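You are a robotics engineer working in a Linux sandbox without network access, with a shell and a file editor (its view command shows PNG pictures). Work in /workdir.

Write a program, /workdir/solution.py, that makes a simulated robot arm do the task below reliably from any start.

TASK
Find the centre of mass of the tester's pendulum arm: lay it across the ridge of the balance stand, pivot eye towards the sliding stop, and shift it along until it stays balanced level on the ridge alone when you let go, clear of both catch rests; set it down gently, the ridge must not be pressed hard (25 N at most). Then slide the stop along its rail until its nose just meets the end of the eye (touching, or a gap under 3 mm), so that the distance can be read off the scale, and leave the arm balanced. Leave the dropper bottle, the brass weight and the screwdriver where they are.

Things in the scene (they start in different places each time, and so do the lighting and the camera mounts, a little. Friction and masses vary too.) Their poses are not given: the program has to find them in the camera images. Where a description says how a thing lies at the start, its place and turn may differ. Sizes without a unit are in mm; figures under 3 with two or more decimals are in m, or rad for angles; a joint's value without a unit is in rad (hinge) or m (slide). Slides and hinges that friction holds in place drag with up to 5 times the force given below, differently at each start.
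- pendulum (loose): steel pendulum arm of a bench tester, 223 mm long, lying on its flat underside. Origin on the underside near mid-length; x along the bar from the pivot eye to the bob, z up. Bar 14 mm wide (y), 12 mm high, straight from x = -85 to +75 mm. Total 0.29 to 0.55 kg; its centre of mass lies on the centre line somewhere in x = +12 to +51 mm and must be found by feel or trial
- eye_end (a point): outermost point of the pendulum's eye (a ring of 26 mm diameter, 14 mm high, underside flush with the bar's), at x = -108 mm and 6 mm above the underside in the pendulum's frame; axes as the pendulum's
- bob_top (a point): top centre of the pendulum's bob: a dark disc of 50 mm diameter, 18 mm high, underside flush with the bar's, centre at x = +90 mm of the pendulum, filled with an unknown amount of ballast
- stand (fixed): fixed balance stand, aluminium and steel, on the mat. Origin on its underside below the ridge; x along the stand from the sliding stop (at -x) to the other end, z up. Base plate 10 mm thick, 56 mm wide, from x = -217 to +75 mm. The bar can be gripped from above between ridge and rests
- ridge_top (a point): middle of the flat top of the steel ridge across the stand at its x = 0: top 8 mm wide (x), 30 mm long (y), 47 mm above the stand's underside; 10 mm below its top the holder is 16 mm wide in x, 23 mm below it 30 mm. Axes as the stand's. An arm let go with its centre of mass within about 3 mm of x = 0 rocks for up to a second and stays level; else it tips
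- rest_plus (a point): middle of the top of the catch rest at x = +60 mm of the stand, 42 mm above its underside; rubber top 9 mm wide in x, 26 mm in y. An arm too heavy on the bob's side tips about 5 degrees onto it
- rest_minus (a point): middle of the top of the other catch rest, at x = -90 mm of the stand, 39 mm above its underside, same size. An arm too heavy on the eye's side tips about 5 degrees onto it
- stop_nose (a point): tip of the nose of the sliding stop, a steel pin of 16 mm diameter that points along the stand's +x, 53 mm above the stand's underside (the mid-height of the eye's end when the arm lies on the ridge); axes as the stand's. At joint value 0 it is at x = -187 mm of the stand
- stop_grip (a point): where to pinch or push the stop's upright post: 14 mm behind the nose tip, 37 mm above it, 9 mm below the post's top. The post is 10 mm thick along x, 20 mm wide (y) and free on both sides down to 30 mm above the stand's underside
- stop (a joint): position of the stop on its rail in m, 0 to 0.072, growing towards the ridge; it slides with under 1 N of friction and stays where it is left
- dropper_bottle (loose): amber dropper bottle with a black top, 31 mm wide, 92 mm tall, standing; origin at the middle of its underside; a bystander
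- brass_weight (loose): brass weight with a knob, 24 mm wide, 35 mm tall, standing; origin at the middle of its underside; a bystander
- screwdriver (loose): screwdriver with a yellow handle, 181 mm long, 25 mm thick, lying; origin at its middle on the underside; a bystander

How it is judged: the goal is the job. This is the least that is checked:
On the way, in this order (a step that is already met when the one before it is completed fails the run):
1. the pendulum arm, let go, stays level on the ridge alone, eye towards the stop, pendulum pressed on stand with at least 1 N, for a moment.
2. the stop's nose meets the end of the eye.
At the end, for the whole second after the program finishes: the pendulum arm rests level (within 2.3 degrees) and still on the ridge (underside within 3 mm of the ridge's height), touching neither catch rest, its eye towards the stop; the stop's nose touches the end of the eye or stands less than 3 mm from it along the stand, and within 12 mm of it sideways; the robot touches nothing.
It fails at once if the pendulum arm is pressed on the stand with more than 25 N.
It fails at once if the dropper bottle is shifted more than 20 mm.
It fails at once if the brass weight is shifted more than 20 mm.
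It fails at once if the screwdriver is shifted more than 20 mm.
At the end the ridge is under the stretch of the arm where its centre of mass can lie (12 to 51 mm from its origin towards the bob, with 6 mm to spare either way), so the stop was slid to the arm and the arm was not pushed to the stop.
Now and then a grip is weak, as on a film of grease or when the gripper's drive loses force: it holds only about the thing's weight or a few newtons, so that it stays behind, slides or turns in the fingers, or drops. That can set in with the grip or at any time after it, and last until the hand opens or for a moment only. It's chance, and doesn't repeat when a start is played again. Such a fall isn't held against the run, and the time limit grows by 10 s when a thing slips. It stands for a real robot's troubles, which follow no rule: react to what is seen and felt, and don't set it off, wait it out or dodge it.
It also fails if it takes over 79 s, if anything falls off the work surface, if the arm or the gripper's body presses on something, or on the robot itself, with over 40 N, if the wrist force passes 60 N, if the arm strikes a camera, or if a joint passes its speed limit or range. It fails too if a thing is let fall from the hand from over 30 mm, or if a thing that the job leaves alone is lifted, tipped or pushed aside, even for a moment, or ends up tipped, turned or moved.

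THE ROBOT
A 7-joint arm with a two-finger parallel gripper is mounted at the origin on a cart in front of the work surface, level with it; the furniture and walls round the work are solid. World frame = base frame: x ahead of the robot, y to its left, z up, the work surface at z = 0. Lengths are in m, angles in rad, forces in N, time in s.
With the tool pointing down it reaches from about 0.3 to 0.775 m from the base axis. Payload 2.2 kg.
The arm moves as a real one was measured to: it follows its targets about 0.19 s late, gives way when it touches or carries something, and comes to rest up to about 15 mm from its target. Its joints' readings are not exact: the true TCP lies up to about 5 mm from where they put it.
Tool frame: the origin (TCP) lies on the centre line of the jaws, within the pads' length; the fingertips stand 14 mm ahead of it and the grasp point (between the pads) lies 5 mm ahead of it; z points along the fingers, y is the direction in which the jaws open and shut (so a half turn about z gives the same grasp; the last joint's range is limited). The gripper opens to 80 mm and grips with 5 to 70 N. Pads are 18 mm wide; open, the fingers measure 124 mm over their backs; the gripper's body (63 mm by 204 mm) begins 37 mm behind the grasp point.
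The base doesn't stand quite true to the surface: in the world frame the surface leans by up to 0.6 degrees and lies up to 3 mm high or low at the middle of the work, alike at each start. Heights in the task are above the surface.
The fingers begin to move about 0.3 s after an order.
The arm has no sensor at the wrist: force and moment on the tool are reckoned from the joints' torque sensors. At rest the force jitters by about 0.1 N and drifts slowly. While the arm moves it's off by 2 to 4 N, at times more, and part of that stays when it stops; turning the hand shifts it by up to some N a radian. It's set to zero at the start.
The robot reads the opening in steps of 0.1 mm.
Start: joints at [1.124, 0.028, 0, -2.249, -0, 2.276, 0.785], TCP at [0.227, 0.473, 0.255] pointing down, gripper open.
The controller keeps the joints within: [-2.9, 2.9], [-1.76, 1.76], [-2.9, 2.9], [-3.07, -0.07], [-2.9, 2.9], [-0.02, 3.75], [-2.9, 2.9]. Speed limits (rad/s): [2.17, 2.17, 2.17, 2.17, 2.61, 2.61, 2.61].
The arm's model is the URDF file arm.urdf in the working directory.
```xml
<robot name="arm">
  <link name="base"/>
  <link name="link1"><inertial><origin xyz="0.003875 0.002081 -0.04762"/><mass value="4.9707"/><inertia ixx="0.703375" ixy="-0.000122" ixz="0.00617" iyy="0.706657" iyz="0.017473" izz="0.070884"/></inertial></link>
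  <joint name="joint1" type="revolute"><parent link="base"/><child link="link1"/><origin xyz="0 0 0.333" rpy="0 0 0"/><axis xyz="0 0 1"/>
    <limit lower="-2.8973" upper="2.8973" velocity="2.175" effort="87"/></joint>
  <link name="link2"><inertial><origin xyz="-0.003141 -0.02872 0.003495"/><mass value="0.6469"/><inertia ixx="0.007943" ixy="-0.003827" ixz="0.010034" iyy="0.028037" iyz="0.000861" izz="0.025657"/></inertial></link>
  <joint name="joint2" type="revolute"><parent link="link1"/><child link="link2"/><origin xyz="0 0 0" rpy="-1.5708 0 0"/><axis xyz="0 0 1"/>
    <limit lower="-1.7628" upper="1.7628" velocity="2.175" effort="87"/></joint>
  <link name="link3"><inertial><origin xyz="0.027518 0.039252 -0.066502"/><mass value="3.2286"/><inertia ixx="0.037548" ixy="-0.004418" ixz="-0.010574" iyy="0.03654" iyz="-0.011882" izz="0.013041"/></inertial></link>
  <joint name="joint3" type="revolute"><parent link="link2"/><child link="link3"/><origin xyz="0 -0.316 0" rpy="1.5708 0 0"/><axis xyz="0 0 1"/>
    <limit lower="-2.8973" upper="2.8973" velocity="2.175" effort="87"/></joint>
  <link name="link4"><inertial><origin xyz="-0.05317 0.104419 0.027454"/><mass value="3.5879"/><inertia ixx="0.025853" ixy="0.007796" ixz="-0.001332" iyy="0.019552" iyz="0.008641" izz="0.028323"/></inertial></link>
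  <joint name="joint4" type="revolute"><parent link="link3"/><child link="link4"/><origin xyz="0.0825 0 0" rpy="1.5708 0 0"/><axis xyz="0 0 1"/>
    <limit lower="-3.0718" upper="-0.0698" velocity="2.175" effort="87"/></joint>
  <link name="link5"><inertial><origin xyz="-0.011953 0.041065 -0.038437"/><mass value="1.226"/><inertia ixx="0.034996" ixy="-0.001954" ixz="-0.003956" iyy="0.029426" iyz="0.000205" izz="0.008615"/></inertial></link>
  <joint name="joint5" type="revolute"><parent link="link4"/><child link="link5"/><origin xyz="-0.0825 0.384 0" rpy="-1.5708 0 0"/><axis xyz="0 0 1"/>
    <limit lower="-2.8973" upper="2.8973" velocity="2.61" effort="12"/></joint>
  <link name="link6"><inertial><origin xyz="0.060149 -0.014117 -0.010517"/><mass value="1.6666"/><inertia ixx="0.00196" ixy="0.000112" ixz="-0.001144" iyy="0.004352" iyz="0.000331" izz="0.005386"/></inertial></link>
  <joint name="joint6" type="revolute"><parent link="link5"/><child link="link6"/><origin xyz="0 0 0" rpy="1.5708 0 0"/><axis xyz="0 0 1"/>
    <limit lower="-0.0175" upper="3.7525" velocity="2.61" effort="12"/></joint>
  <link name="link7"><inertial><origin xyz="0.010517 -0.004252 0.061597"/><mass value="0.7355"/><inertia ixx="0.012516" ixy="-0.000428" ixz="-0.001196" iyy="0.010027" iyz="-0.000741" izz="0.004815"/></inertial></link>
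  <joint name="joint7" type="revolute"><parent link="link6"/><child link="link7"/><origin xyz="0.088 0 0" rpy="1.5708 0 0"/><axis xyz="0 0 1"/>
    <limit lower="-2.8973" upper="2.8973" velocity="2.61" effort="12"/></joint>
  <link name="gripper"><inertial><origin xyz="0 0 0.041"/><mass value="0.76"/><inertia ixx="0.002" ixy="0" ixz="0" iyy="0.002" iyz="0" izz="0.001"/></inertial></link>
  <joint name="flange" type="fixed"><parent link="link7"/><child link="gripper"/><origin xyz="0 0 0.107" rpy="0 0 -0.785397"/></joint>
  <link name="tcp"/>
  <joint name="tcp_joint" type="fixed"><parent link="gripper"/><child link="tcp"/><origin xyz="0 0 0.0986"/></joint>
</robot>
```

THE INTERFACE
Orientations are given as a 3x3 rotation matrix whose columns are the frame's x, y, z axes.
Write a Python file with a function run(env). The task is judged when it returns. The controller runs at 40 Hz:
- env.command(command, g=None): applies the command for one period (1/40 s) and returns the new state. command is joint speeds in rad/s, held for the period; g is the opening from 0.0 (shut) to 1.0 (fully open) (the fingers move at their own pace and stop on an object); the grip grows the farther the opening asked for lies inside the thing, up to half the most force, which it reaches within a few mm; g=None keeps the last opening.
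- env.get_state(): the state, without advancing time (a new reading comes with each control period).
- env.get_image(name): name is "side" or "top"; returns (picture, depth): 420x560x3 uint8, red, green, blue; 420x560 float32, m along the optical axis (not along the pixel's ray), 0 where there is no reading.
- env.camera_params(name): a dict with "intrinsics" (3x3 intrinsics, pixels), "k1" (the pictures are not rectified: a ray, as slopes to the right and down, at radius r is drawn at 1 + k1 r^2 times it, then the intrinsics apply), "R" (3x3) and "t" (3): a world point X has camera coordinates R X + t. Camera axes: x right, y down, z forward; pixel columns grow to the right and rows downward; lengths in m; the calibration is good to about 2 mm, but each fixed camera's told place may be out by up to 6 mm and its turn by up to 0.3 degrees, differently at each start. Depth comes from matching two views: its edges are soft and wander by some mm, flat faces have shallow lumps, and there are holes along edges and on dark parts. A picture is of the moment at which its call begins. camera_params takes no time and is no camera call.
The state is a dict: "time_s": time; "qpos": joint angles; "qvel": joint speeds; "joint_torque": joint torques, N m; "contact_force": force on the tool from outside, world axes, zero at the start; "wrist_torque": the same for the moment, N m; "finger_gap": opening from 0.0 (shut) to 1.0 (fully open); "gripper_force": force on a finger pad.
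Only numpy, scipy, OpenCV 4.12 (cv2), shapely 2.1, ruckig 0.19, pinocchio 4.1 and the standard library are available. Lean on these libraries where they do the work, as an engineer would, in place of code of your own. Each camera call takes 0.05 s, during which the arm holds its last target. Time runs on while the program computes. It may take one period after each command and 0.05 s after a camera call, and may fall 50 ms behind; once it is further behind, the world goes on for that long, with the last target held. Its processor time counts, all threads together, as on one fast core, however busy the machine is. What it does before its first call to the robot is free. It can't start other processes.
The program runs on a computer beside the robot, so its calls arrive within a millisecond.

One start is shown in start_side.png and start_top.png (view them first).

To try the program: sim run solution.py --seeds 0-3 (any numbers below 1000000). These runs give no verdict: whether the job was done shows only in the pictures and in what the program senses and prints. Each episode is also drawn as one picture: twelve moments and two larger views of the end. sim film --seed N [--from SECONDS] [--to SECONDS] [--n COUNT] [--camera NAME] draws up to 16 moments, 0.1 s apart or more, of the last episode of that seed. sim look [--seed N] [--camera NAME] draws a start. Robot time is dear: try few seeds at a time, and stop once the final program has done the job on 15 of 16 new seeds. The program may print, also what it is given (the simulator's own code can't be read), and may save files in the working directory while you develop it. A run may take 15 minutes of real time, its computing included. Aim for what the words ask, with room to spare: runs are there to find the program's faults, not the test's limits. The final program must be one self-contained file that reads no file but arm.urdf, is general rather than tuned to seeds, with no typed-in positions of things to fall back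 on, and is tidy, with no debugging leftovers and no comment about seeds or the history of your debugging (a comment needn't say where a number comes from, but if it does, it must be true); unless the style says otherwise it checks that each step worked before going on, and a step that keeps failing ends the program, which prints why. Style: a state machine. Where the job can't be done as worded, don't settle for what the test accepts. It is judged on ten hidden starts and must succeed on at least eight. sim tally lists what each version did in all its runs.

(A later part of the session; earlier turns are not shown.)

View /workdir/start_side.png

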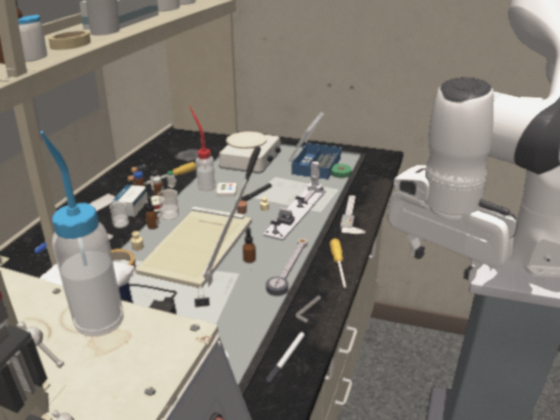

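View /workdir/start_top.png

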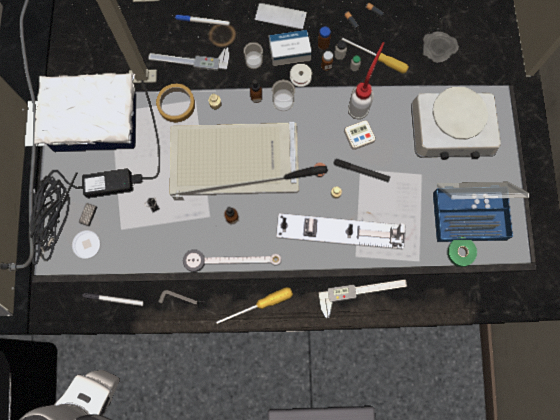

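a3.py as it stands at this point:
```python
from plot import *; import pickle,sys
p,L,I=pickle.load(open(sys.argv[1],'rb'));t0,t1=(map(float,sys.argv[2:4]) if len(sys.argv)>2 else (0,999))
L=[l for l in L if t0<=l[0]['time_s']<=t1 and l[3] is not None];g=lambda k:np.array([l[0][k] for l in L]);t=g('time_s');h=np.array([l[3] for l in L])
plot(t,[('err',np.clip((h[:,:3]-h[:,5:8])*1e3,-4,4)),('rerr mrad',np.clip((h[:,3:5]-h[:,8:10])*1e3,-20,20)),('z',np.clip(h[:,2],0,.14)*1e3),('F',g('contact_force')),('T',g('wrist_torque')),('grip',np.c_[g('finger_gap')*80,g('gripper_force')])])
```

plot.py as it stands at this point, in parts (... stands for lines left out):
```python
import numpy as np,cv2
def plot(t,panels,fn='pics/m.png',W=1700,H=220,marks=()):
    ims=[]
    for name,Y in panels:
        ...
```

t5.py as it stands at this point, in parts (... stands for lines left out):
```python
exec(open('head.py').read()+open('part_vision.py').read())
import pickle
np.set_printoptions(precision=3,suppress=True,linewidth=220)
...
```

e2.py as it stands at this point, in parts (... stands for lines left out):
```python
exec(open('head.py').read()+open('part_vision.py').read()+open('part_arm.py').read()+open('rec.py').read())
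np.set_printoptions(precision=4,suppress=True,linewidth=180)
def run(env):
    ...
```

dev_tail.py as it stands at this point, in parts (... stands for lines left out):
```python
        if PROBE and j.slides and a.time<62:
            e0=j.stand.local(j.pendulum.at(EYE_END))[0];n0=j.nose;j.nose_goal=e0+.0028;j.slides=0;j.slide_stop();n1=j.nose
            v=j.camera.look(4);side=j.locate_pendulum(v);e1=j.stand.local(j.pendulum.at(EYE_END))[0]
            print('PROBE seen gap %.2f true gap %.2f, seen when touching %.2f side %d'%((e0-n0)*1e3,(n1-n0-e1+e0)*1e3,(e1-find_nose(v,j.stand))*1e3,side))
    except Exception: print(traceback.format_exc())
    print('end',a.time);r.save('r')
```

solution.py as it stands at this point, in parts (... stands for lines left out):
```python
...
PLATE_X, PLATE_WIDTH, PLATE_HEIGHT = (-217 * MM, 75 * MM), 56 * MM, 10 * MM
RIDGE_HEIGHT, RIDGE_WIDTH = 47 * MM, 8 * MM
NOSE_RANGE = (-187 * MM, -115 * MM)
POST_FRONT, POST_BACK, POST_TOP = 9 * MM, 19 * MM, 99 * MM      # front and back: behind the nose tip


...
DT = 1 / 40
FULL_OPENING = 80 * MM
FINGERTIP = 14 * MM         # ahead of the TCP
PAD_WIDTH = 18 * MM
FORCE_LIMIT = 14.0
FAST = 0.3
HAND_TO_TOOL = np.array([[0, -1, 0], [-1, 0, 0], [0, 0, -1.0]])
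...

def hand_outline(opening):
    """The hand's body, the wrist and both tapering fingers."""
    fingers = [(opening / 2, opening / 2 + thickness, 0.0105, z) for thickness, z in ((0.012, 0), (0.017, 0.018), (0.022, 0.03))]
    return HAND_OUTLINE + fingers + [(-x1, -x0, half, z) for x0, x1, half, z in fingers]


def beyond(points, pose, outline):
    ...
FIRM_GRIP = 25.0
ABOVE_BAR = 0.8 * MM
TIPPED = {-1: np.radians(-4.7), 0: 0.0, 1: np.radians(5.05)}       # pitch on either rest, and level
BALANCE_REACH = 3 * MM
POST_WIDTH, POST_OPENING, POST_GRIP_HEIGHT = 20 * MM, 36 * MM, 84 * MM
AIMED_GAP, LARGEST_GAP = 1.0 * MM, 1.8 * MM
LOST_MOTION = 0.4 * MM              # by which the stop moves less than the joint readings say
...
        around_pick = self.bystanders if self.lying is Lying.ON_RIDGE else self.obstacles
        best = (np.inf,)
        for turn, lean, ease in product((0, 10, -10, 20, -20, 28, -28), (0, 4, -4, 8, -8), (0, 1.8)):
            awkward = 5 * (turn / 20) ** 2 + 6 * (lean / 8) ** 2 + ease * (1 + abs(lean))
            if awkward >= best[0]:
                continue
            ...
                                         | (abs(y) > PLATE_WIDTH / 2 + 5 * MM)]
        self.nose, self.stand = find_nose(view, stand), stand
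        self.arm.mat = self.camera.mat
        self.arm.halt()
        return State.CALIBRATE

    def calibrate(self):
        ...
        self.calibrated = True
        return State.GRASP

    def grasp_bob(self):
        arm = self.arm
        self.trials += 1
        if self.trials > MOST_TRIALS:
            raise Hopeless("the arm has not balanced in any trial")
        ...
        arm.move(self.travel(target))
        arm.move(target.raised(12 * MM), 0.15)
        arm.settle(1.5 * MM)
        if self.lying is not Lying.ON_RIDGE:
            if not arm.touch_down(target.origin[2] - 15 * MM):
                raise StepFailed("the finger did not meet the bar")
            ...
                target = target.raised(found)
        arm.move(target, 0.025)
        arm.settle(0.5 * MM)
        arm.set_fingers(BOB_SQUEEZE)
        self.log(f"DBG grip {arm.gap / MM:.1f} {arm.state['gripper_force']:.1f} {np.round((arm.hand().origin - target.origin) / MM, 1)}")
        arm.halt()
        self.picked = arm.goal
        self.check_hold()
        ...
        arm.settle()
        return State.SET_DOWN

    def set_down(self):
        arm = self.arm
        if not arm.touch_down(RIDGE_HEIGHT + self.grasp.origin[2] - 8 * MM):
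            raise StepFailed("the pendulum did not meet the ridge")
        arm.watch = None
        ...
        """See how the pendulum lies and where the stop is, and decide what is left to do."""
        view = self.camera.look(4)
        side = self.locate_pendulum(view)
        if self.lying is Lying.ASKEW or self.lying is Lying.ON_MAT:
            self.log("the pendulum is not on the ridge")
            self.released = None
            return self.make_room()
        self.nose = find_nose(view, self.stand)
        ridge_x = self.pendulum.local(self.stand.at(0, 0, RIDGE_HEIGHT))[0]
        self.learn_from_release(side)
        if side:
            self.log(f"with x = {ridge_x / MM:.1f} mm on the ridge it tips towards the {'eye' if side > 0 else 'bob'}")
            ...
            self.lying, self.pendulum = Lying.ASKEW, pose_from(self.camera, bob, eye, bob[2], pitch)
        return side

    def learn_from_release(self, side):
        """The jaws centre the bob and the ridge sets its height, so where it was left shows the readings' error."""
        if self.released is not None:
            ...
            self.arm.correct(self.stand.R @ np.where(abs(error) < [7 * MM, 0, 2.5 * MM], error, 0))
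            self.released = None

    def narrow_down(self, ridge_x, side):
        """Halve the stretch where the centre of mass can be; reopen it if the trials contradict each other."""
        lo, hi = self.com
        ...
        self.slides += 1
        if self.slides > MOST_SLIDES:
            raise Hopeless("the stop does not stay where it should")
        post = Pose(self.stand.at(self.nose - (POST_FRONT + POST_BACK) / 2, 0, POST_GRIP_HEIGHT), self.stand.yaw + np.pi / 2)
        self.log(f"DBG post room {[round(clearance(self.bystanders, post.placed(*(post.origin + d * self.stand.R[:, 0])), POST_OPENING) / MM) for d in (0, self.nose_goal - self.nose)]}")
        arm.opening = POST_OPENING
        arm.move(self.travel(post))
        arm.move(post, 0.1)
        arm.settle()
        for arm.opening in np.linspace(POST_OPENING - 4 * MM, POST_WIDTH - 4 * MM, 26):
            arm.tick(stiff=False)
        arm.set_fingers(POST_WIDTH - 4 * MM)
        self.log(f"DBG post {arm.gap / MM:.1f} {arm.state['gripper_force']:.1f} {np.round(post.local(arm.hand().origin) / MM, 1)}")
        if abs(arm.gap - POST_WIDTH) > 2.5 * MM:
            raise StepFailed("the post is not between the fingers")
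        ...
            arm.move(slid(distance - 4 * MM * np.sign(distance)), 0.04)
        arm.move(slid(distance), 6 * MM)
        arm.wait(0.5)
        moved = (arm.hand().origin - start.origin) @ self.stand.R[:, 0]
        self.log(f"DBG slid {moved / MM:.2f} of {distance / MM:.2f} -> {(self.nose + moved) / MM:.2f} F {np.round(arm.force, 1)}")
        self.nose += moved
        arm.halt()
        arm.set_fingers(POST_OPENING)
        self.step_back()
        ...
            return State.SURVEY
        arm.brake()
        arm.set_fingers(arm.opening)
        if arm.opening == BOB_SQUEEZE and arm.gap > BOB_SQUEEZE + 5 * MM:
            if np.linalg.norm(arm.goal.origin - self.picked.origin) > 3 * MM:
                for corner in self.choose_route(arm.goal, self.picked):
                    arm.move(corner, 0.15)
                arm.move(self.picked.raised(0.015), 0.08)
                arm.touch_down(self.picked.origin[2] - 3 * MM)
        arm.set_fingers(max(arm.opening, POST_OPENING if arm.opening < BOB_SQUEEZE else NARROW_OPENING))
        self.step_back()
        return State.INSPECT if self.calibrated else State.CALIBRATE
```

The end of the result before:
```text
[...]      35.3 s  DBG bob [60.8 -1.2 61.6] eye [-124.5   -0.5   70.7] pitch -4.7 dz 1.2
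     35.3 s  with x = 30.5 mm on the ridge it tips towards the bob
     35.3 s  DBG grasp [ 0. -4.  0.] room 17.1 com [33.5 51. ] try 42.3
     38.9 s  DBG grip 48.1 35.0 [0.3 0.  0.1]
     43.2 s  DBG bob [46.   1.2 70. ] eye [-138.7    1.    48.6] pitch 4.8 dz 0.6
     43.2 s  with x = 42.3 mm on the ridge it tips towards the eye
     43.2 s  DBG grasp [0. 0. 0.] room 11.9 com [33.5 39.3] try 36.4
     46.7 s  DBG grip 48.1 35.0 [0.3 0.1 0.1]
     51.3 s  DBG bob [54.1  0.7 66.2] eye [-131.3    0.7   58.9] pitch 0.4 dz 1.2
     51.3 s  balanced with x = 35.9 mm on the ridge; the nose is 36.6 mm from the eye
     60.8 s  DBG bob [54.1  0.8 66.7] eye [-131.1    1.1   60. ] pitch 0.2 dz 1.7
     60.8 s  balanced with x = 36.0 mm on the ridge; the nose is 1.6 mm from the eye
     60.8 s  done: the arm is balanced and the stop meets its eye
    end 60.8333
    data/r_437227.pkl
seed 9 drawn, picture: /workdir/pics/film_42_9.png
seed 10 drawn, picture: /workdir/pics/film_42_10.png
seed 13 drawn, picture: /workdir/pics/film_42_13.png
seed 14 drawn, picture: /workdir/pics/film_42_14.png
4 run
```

```bash
cd /workdir; cat > chk.py <<'E'
exec(open('solution.py').read())
import pickle,sys,itertools
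T=stand_templates();rows=[]
for f in sys.argv[1:]:
    p,L,I=pickle.load(open(f,'rb'))
    J=I[:4]+I[-4:]
    class E:
        i=-1
        def camera_params(s,n): return p[n]
        def get_image(s,n): s.i+=1; return J[s.i][2:]
    c=Camera(E());v0=c.look(4);v1=c.look(4)
    xs=span(.42,.76,.0015)[::-1];ys=span(-.22,.46,.0015)[::-1]
    uv=c.project(WORLD.at(xs[:,None],ys[None],.02)).astype(np.float32)
    a,b=(cv2.remap(np.mean([x[2] for x in K],0).astype(np.float32),uv,None,cv2.INTER_CUBIC) for K in(J[:4],J[4:]))
    r=np.hstack([b,128+2*(b-a)]).clip(0,255).astype(np.uint8)[...,::-1].copy();cv2.putText(r,f[7:-4],(5,20),0,.6,(0,255,0),2);rows.append(r)
    t=np.array([l[0]['time_s'] for l in L]);gf=np.array([l[0]['gripper_force'] for l in L]);g=np.array([l[2] for l in L]);gap=np.array([l[0]['finger_gap'] for l in L])*80
    k=[i for i in range(4,len(t)-2) if g[i]<.44 and 3<gf[i]<30 and abs(gf[i]-gf[i+1])<3 and abs(gf[i-1]-gf[i])<3]
    print(f,'weak:',[(round(t[i],1),round(gf[i],1),round(gap[i],1)) for i in k[::5]])
if len(rows)%2:rows.append(rows[-1]*0)
cv2.imwrite('pics/m.png',np.vstack([np.hstack(rows[i:i+2]) for i in range(0,len(rows),2)]))
E
python a3.py data/r_437227.pkl 17 22; cp pics/m.png pics/z.png; python chk.py data/r_*.pkl
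```

View /workdir/pics/m.png

View /workdir/pics/z.png

```text
data/r_242043.pkl weak: []
data/r_437227.pkl weak: [(np.float64(20.1), np.float64(19.1), np.float64(48.4)), (np.float64(20.3), np.float64(18.1), np.float64(48.4)), (np.float64(55.9), np.float64(4.2), np.float64(20.8))]
data/r_455121.pkl weak: []
data/r_468501.pkl weak: []
data/r_549692.pkl weak: []
data/r_584949.pkl weak: [(np.float64(7.2), np.float64(20.6), np.float64(48.5)), (np.float64(7.3), np.float64(20.2), np.float64(48.5))]
data/r_590038.pkl weak: [(np.float64(54.0), np.float64(4.8), np.float64(21.5))]
data/r_749326.pkl weak: []
data/r_75041.pkl weak: []
data/r_875729.pkl weak: []
data/r_921904.pkl weak: []
```

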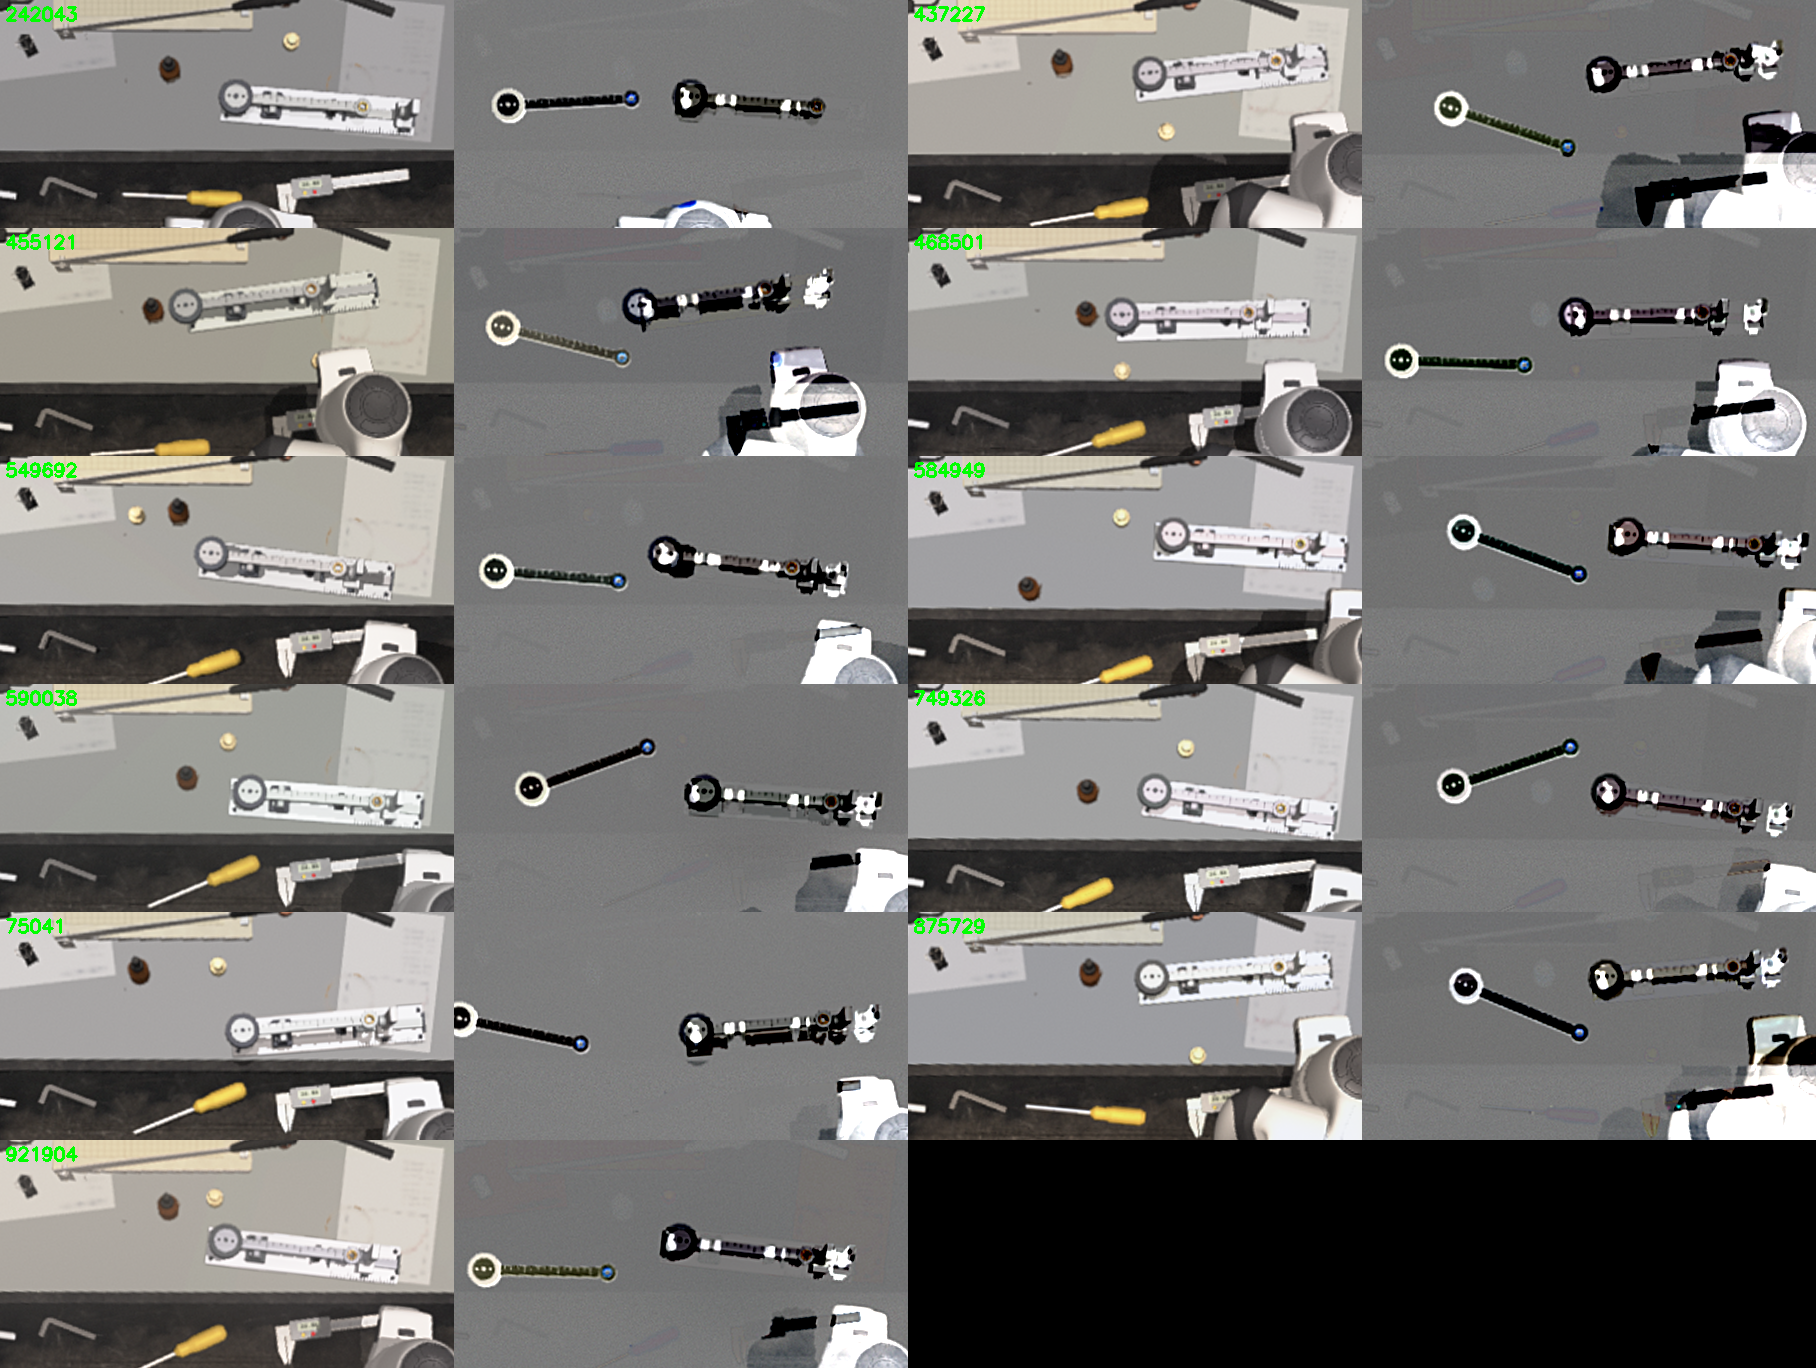

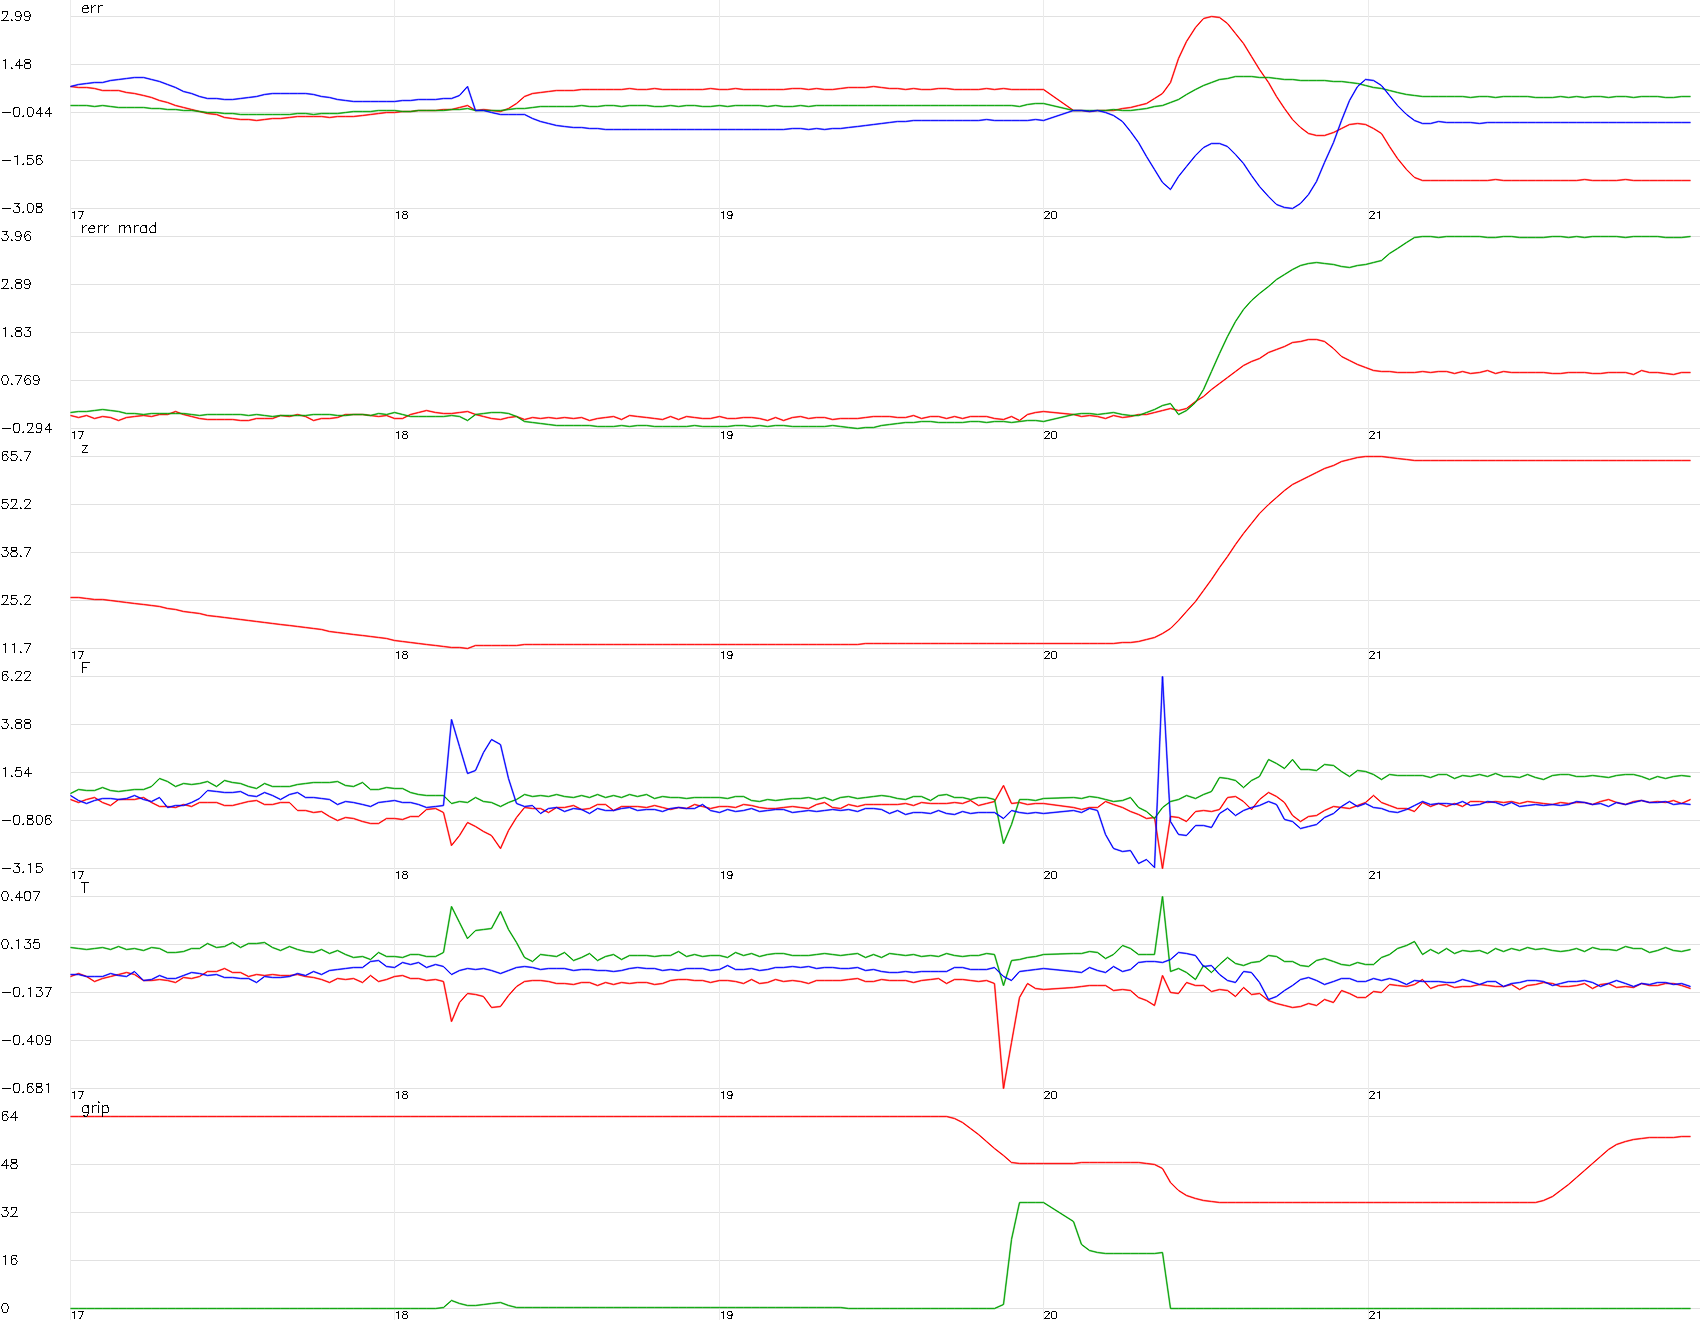

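```bash
cd /workdir; python - <<'E'
s=open('part_task.py').read()
s=s.replace("BALANCE_REACH = 3 * MM","BALANCE_REACH = 2.5 * MM            # an arm that tips has its centre of mass at least this far off the ridge's middle")
a=s.index("    def learn_from_release");b=s.index("    def narrow_down")
s=s[:a]+'''    def learn_from_release(self):
        """The jaws centre the bob and the ridge sets its height, so where it was left shows the readings' error."""
        if self.released is None:
            return
        lengthways = (self.pendulum.at(BOB_X) - self.released.at(BOB_X)) @ self.stand.R[:, 0]
        upwards = RIDGE_HEIGHT - self.released.origin[2]
        self.log(f"DBG learn {lengthways / MM:.1f} {upwards / MM:.1f}")
        if abs(lengthways) < 7 * MM:
            self.arm.correct(lengthways * self.stand.R[:, 0])
        if abs(upwards) < 2.5 * MM and self.grasp.pitch == 0:
            self.arm.correct([0, 0, upwards])
        self.released = None

'''+s[b:]
s=s.replace("self.learn_from_release(side)","self.learn_from_release()").replace("if self.lying is Lying.ASKEW or self.lying is Lying.ON_MAT:","if self.lying is not Lying.ON_RIDGE:")
s=s.replace("arm.gap > BOB_SQUEEZE + 5 * MM:\n            if np.linalg.norm(arm.goal.origin - self.picked.origin) > 3 * MM:\n                for corner in self.choose_route(arm.goal, self.picked):\n                    arm.move(corner, 0.15)\n                arm.move(self.picked.raised(0.015), 0.08)\n                arm.touch_down(self.picked.origin[2] - 3 * MM)\n","XXX")
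s=s.replace('''        if arm.opening == BOB_SQUEEZE and XXX        arm.set_fingers(max(arm.opening, POST_OPENING if arm.opening < BOB_SQUEEZE else NARROW_OPENING))
''','''        holding = arm.opening == BOB_SQUEEZE and arm.gap > BOB_SQUEEZE + 2 * MM
        if holding and np.linalg.norm(arm.goal.origin - self.picked.origin) > 3 * MM:
            for corner in self.choose_route(arm.goal, self.picked):
                arm.move(corner, 0.15)
            arm.move(self.picked.raised(0.02), 0.08)
            arm.settle(1.5 * MM)
            arm.touch_down(self.picked.origin[2] - 3 * MM)
        arm.set_fingers(POST_OPENING if arm.opening == POST_SQUEEZE else max(arm.opening, NARROW_OPENING))
''')
s=s.replace("POST_WIDTH, POST_OPENING, POST_GRIP_HEIGHT = 20 * MM, 36 * MM, 84 * MM","POST_OPENING, POST_SQUEEZE, POST_GRIP_HEIGHT = 36 * MM, 16 * MM, 84 * MM")
s=s.replace('''        for arm.opening in np.linspace(POST_OPENING - 4 * MM, POST_WIDTH - 4 * MM, 26):
            arm.tick(stiff=False)
        arm.set_fingers(POST_WIDTH - 4 * MM)
''','''        for opening in np.linspace(POST_OPENING - 4 * MM, POST_SQUEEZE, 26):       # slowly, as the post cannot give way
            arm.opening = opening
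            arm.tick(stiff=False)
        arm.set_fingers(POST_SQUEEZE)
''')
s=s.replace('''        arm.set_fingers(BOB_SQUEEZE)
''','''        self.picked = target
        arm.set_fingers(BOB_SQUEEZE)
''').replace("        arm.halt()\n        self.picked = arm.goal\n","        arm.halt()\n")
s=s.replace('''        moved = (arm.hand().origin - start.origin) @ self.stand.R[:, 0]
        self.log(f"DBG slid {moved / MM:.2f} of {distance / MM:.2f} -> {(self.nose + moved) / MM:.2f} F {np.round(arm.force, 1)}")
        self.nose += moved
''','''        self.nose += (arm.hand().origin - start.origin) @ self.stand.R[:, 0]
        self.log(f"DBG slid -> {self.nose / MM:.2f} F {np.round(arm.force, 1)}")
''')
s=s.replace("    def grasp_bob(self):\n",'    def grasp_bob(self):\n        """Pinch the bob. Off the ridge, the height is found by touching the bar with the inner finger."""\n')
s=s.replace("    def set_down(self):\n",'    def set_down(self):\n        """Sink until the ridge takes the weight, let go and get out of the camera\'s way."""\n')
s=s.replace('''            awkward = 5 * (turn''','''            awkward = 5 * (turn''')
s=s.replace('''        post = Pose(self.stand.at(self.nose - (POST_FRONT + POST_BACK) / 2, 0, POST_GRIP_HEIGHT), self.stand.yaw + np.pi / 2)
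''','''        post_x = self.nose - (POST_FRONT + POST_BACK) / 2
        post = Pose(self.stand.at(post_x, 0, POST_GRIP_HEIGHT), self.stand.yaw + np.pi / 2)
''')
s=s.replace('''    fingers = [(opening / 2, opening / 2 + thickness, 0.0105, z) for thickness, z in ((0.012, 0), (0.017, 0.018), (0.022, 0.03))]
''','''    fingers = [(opening / 2, opening / 2 + thickness, 0.0105, z)
               for thickness, z in ((0.012, 0.0), (0.017, 0.018), (0.022, 0.03))]
''')
open('part_task.py','w').write(s)
s=open('part_vision.py').read()
s=s.replace("POST_FRONT, POST_BACK, POST_TOP = 9 * MM, 19 * MM, 99 * MM      # front and back: behind the nose tip","POST_FRONT, POST_BACK = 9 * MM, 19 * MM     # behind the nose tip\nPOST_WIDTH, POST_TOP = 20 * MM, 99 * MM")
open('part_vision.py','w').write(s)
s=open('part_arm.py').read().replace("PAD_WIDTH = 18 * MM\n","");open('part_arm.py','w').write(s)
open('head.py','w').write('''"""Balance the pendulum arm on the ridge of the stand, then slide the stop up to its eye.

The balance point is found by trial: the arm is set down, let go and looked at, and the way it tips halves the
stretch where its centre of mass can lie. It is held by the bob with the jaws along the bar, which keeps the
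hand's long body clear of the tall things on either side. All positions come from the top camera.
"""
from enum import Enum, auto
from itertools import product

import cv2
import numpy as np
import pinocchio as pin
from ruckig import InputParameter, OutputParameter, Result, Ruckig, Synchronization
from scipy.ndimage import gaussian_filter1d, maximum_filter1d, uniform_filter1d
from scipy.spatial.transform import Rotation
from scipy.special import ndtr
from scipy.stats import theilslopes

''')
s=open('dev_tail.py').read()
s=s.replace("    try:\n        j.run()","""    if PUTBACK:
        orig=j.check_lifted;done=[]
        def cl():
            orig()
            if not done and int(abs(r.p['top']['t'][0])*1e7)%1000000 in PUTBACK:done.append(1);raise StepFailed('injected')
        j.check_lifted=cl
    try:
        j.run()""").replace("DROP={}","DROP={}\nPUTBACK=()").replace("(n1-n0-e1+e0)*1e3","(n1-n0-e1+e0-LOST_MOTION)*1e3").replace("e0+.0028","e0+.0022")
open('dev_tail.py','w').write(s)
E
cat > build.sh <<'E'
cat head.py part_vision.py part_arm.py part_task.py > full.py; grep -v '"DBG ' full.py > solution.py; cat full.py rec.py dev_tail.py > dev.py
E
sh build.sh; id(){ grep "^$1 " seeds.txt | grep -o '[0-9]*\.pkl' | tr -d .pkl; }
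rm data/r_*; (cat dev.py; echo "PROBE=True;PUTBACK=($(id 0),)") > drop.py; sim run drop.py --seeds 0,11,19,20,23 | grep -v -E "DBG (post|down|cap|route)"; python chk.py data/r_*.pkl
```

View /workdir/pics/m.png

```text
seed 0: ran (55.52 s, 0.77 s of it while the program computed)
  peaks (forces smoothed over 0.04 s; joint_speed as a share of its limit): {'wrist_N': 7.01, 'joint_speed': 0.57}
  printed:
      2.6 s  DBG grasp [0. 0. 0.] room 12.6 com [12. 51.] try 31.5
      5.3 s  DBG touch 1.1
      7.0 s  DBG grip 48.1 35.0 [ 0.5  0.5 -0.2]
      8.6 s  DBG lifted eye [-92.7   0.6  12. ] sag 0.4
      8.6 s  CARRY failed: injected
     15.4 s  DBG bob [309.2 124.2  19.5] eye [125.6  98.9  16.8] pitch -1.0 dz -45.5
     15.4 s  the pendulum is not on the ridge
     15.4 s  DBG grasp [0. 0. 0.] room 12.6 com [12. 51.] try 31.5
     19.2 s  DBG touch -0.0
     21.0 s  DBG grip 48.1 35.0 [ 0.7  0.3 -0.2]
     22.6 s  DBG lifted eye [-94.9   0.6  12. ] sag 0.1
     29.5 s  DBG bob [60.1  0.7 60.9] eye [-125.2    1.    70.4] pitch -4.8 dz 0.5
     29.5 s  DBG learn -0.1 -0.1
     29.5 s  with x = 31.2 mm on the ridge it tips towards the bob
     29.5 s  DBG grasp [0. 0. 2.] room 8.4 com [33.7 51. ] try 42.3
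     33.2 s  DBG grip 47.7 35.0 [ 0.3 -0.1  0. ]
     37.7 s  DBG bob [46.7  0.4 65.8] eye [-138.8    1.4   59.4] pitch 0.1 dz 0.8
     37.7 s  DBG learn -0.1 -0.2
     37.7 s  balanced with x = 43.3 mm on the ridge; the nose is 28.3 mm from the eye
     37.7 s  DBG nose -179.58 eye -151.28 1.4
     44.6 s  DBG slid -> -151.91 F [-3.  -1.  -0.3]
     47.0 s  DBG bob [46.7  0.4 65.7] eye [-138.7    1.8   61.2] pitch -0.5 dz 0.7
     47.0 s  balanced with x = 43.3 mm on the ridge; the nose is 0.8 mm from the eye
     47.0 s  DBG nose -152.09 eye -151.29 1.4
     47.0 s  done: the arm is balanced and the stop meets its eye
     51.5 s  DBG slid -> -148.89 F [-2.  -1.4 -0.7]
     53.9 s  DBG bob [49.7  0.5 65.1] eye [-135.7    1.2   61.3] pitch -0.7 dz 0.1
    PROBE seen gap 0.80 true gap -0.15, seen when touching 0.64 side 0
    end 53.9417
    data/r_538489.pkl
seed 11: ran (49.11 s, 0.43 s of it while the program computed)
  peaks (forces smoothed over 0.04 s; joint_speed as a share of its limit): {'wrist_N': 5.94, 'joint_speed': 0.61}
  printed:
      2.5 s  DBG grasp [0. 0. 0.] room 13.0 com [12. 51.] try 31.5
      5.3 s  DBG touch 0.8
      7.1 s  DBG grip 48.3 35.0 [ 0.5  0.4 -0.5]
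      8.6 s  DBG lifted eye [-93.1  -0.2  12. ] sag 2.1
     15.3 s  DBG bob [60.5 -1.  62.9] eye [-124.3   -1.5   71.9] pitch -4.7 dz 2.5
     15.3 s  DBG learn 0.4 0.9
     15.3 s  with x = 30.8 mm on the ridge it tips towards the bob
     15.3 s  DBG grasp [0. 0. 2.] room 5.5 com [33.3 51. ] try 42.2
     19.0 s  DBG grip 47.9 35.0 [0.2 0.  0.1]
     23.4 s  DBG bob [45.8  1.2 72.3] eye [-138.1    2.    50.8] pitch 4.8 dz 3.0
     23.4 s  DBG learn 0.2 -0.3
     23.4 s  with x = 42.5 mm on the ridge it tips towards the eye
     23.4 s  DBG grasp [0. 0. 0.] room 13.0 com [33.3 40. ] try 36.7
     27.0 s  DBG grip 48.3 35.0 [0.3 0.1 0.1]
     31.7 s  DBG bob [54.3  0.5 66.3] eye [-130.8    0.4   65.4] pitch -1.6 dz 1.3
     31.7 s  DBG learn 0.5 -0.3
     31.7 s  balanced with x = 35.7 mm on the ridge; the nose is 42.2 mm from the eye
     31.7 s  DBG nose -185.90 eye -143.72 -0.9
     38.5 s  DBG slid -> -144.50 F [-2.  -3.3  1.7]
     40.8 s  DBG bob [54.1  0.5 67.1] eye [-131.1    0.5   62.6] pitch -0.5 dz 2.1
     40.8 s  balanced with x = 35.9 mm on the ridge; the nose is 0.7 mm from the eye
     40.8 s  DBG nose -144.64 eye -143.93 -0.2
     40.8 s  done: the arm is balanced and the stop meets its eye
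     45.2 s  DBG slid -> -141.81 F [-1.5 -4.6  2.2]
     47.5 s  DBG bob [56.9  0.3 62.8] eye [-128.     0.4   71.6] pitch -4.6 dz 2.1
    PROBE seen gap 0.70 true gap 0.40, seen when touching 0.27 side -1
    end 47.55
    data/r_310329.pkl
seed 19: ran (40.53 s, 0.3 s of it while the program computed)
  peaks (forces smoothed over 0.04 s; joint_speed as a share of its limit): {'wrist_N': 8.7, 'joint_speed': 0.56}
  printed:
      2.6 s  DBG grasp [0. 0. 0.] room 11.0 com [12. 51.] try 31.5
      5.3 s  DBG touch 2.1
      7.1 s  DBG grip 48.1 35.0 [ 0.5  0.5 -0.2]
      8.6 s  DBG lifted eye [-92.1   0.7  12. ] sag 2.1
     15.2 s  DBG bob [61.3 -1.1 61.8] eye [-123.6   -1.    71. ] pitch -4.7 dz 1.5
     15.2 s  DBG learn 1.1 -0.2
     15.2 s  with x = 30.0 mm on the ridge it tips towards the bob
     15.2 s  DBG grasp [0. 0. 2.] room 9.5 com [32.5 51. ] try 41.7
     18.9 s  DBG grip 47.5 35.0 [ 0.4 -0.3  0.1]
     23.4 s  DBG bob [47.5  1.  67.7] eye [-138.     1.9   58.9] pitch 0.9 dz 2.7
     23.4 s  DBG learn -0.0 -0.2
     23.4 s  balanced with x = 42.5 mm on the ridge; the nose is 34.2 mm from the eye
     23.4 s  DBG nose -184.61 eye -150.44 2.1
     29.8 s  DBG slid -> -151.01 F [-1.9 -1.1 -0.3]
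     32.2 s  DBG bob [47.7  1.1 67.5] eye [-138.4    1.5   59.1] pitch 0.7 dz 2.5
     32.2 s  balanced with x = 42.3 mm on the ridge; the nose is 0.9 mm from the eye
     32.2 s  DBG nose -151.16 eye -150.25 1.6
     32.2 s  done: the arm is balanced and the stop meets its eye
     36.6 s  DBG slid -> -148.00 F [-4.2 -1.1  3.1]
     38.9 s  DBG bob [50.7  0.9 65.9] eye [-134.8    1.7   62. ] pitch -0.7 dz 0.9
    PROBE seen gap 0.91 true gap -0.23, seen when touching 1.06 side 0
    end 38.9167
    data/r_420773.pkl
seed 20: ran (33.0 s, 0.5 s of it while the program computed)
  peaks (forces smoothed over 0.04 s; joint_speed as a share of its limit): {'wrist_N': 5.71, 'joint_speed': 0.6}
  printed:
      2.6 s  DBG grasp [0. 0. 0.] room 24.7 com [12. 51.] try 31.5
      5.4 s  DBG touch -0.6
      7.2 s  DBG grip 48.1 35.0 [ 0.4  0.6 -0.3]
      8.7 s  DBG lifted eye [-93.5   0.   12. ] sag 3.0
     15.6 s  DBG bob [58.6 -2.3 65.9] eye [-126.6   -1.2   61.4] pitch -0.5 dz 0.9
     15.6 s  DBG learn -0.1 2.1
     15.6 s  balanced with x = 31.4 mm on the ridge; the nose is 44.1 mm from the eye
     15.6 s  DBG nose -183.46 eye -139.41 -1.6
     22.4 s  DBG slid -> -140.11 F [-1.5 -2.6  1.5]
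     24.8 s  DBG bob [58.5 -2.1 66.4] eye [-126.4   -0.5   61.1] pitch -0.2 dz 1.4
     24.8 s  balanced with x = 31.5 mm on the ridge; the nose is 0.6 mm from the eye
     24.8 s  DBG nose -140.18 eye -139.55 -0.8
     24.8 s  done: the arm is balanced and the stop meets its eye
     29.1 s  DBG slid -> -137.33 F [-3.  -2.1  3.1]
     31.4 s  DBG bob [60.7 -2.2 65.4] eye [-124.    -0.5   62.5] pitch -1.0 dz 0.4
    PROBE seen gap 0.63 true gap 0.16, seen when touching 0.49 side 0
    end 31.4083
    data/r_283255.pkl
seed 23: ran (50.01 s, 0.58 s of it while the program computed)
  peaks (forces smoothed over 0.04 s; joint_speed as a share of its limit): {'wrist_N': 5.54, 'joint_speed': 0.68}
  printed:
      2.8 s  DBG grasp [ 0. -8.  0.] room 12.4 com [12. 51.] try 31.5
      6.0 s  DBG touch 0.3
      7.8 s  DBG grip 48.0 35.0 [ 0.8  0.1 -0.2]
      9.3 s  DBG lifted eye [-93.5   0.9  12. ] sag 1.5
     15.7 s  DBG bob [60.7  0.8 61.1] eye [-124.1    1.6   71.4] pitch -5.1 dz 0.7
     15.7 s  DBG learn 0.6 -0.2
     15.7 s  with x = 30.6 mm on the ridge it tips towards the bob
     15.7 s  DBG grasp [ 0. -8.  0.] room 12.1 com [33.1 51. ] try 42.1
     19.4 s  DBG grip 47.9 35.0 [0.2 0.1 0.1]
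     23.8 s  DBG bob [46.5  1.  69.5] eye [-137.4    1.5   49.8] pitch 4.3 dz 0.1
     23.8 s  DBG learn -0.1 -0.4
     23.8 s  with x = 41.7 mm on the ridge it tips towards the eye
     23.8 s  DBG grasp [ 0. -8.  0.] room 13.3 com [33.1 39.2] try 36.1
     27.3 s  DBG grip 47.8 35.0 [0.4 0.1 0.1]
     32.2 s  DBG bob [54.4 -0.5 65. ] eye [-130.6    0.7   61. ] pitch -0.6 dz 0.0
     32.2 s  DBG learn 0.0 -0.1
     32.2 s  balanced with x = 35.6 mm on the ridge; the nose is 36.8 mm from the eye
     32.2 s  DBG nose -180.33 eye -143.58 0.2
     39.3 s  DBG slid -> -144.33 F [-2.  -0.1  1.7]
     41.7 s  DBG bob [54.4 -0.4 65.6] eye [-130.8    0.4   59.5] pitch 0.0 dz 0.6
     41.7 s  balanced with x = 35.6 mm on the ridge; the nose is 1.0 mm from the eye
     41.7 s  DBG nose -144.64 eye -143.60 0.3
     41.7 s  done: the arm is balanced and the stop meets its eye
     46.1 s  DBG slid -> -141.51 F [-4.  -0.6  1.7]
     48.4 s  DBG bob [55.6 -0.4 65.3] eye [-129.3    0.5   61. ] pitch -0.6 dz 0.3
    PROBE seen gap 1.04 true gap 1.50, seen when touching -0.07 side 0
    end 48.4417
    data/r_604726.pkl
seed 0 drawn, picture: /workdir/pics/film_47_0.png
seed 11 drawn, picture: /workdir/pics/film_47_11.png
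seed 19 drawn, picture: /workdir/pics/film_47_19.png
seed 20 drawn, picture: /workdir/pics/film_47_20.png
seed 23 drawn, picture: /workdir/pics/film_47_23.png
5 run
data/r_283255.pkl weak: []
data/r_310329.pkl weak: []
data/r_420773.pkl weak: []
data/r_538489.pkl weak: []
data/r_604726.pkl weak: []
```

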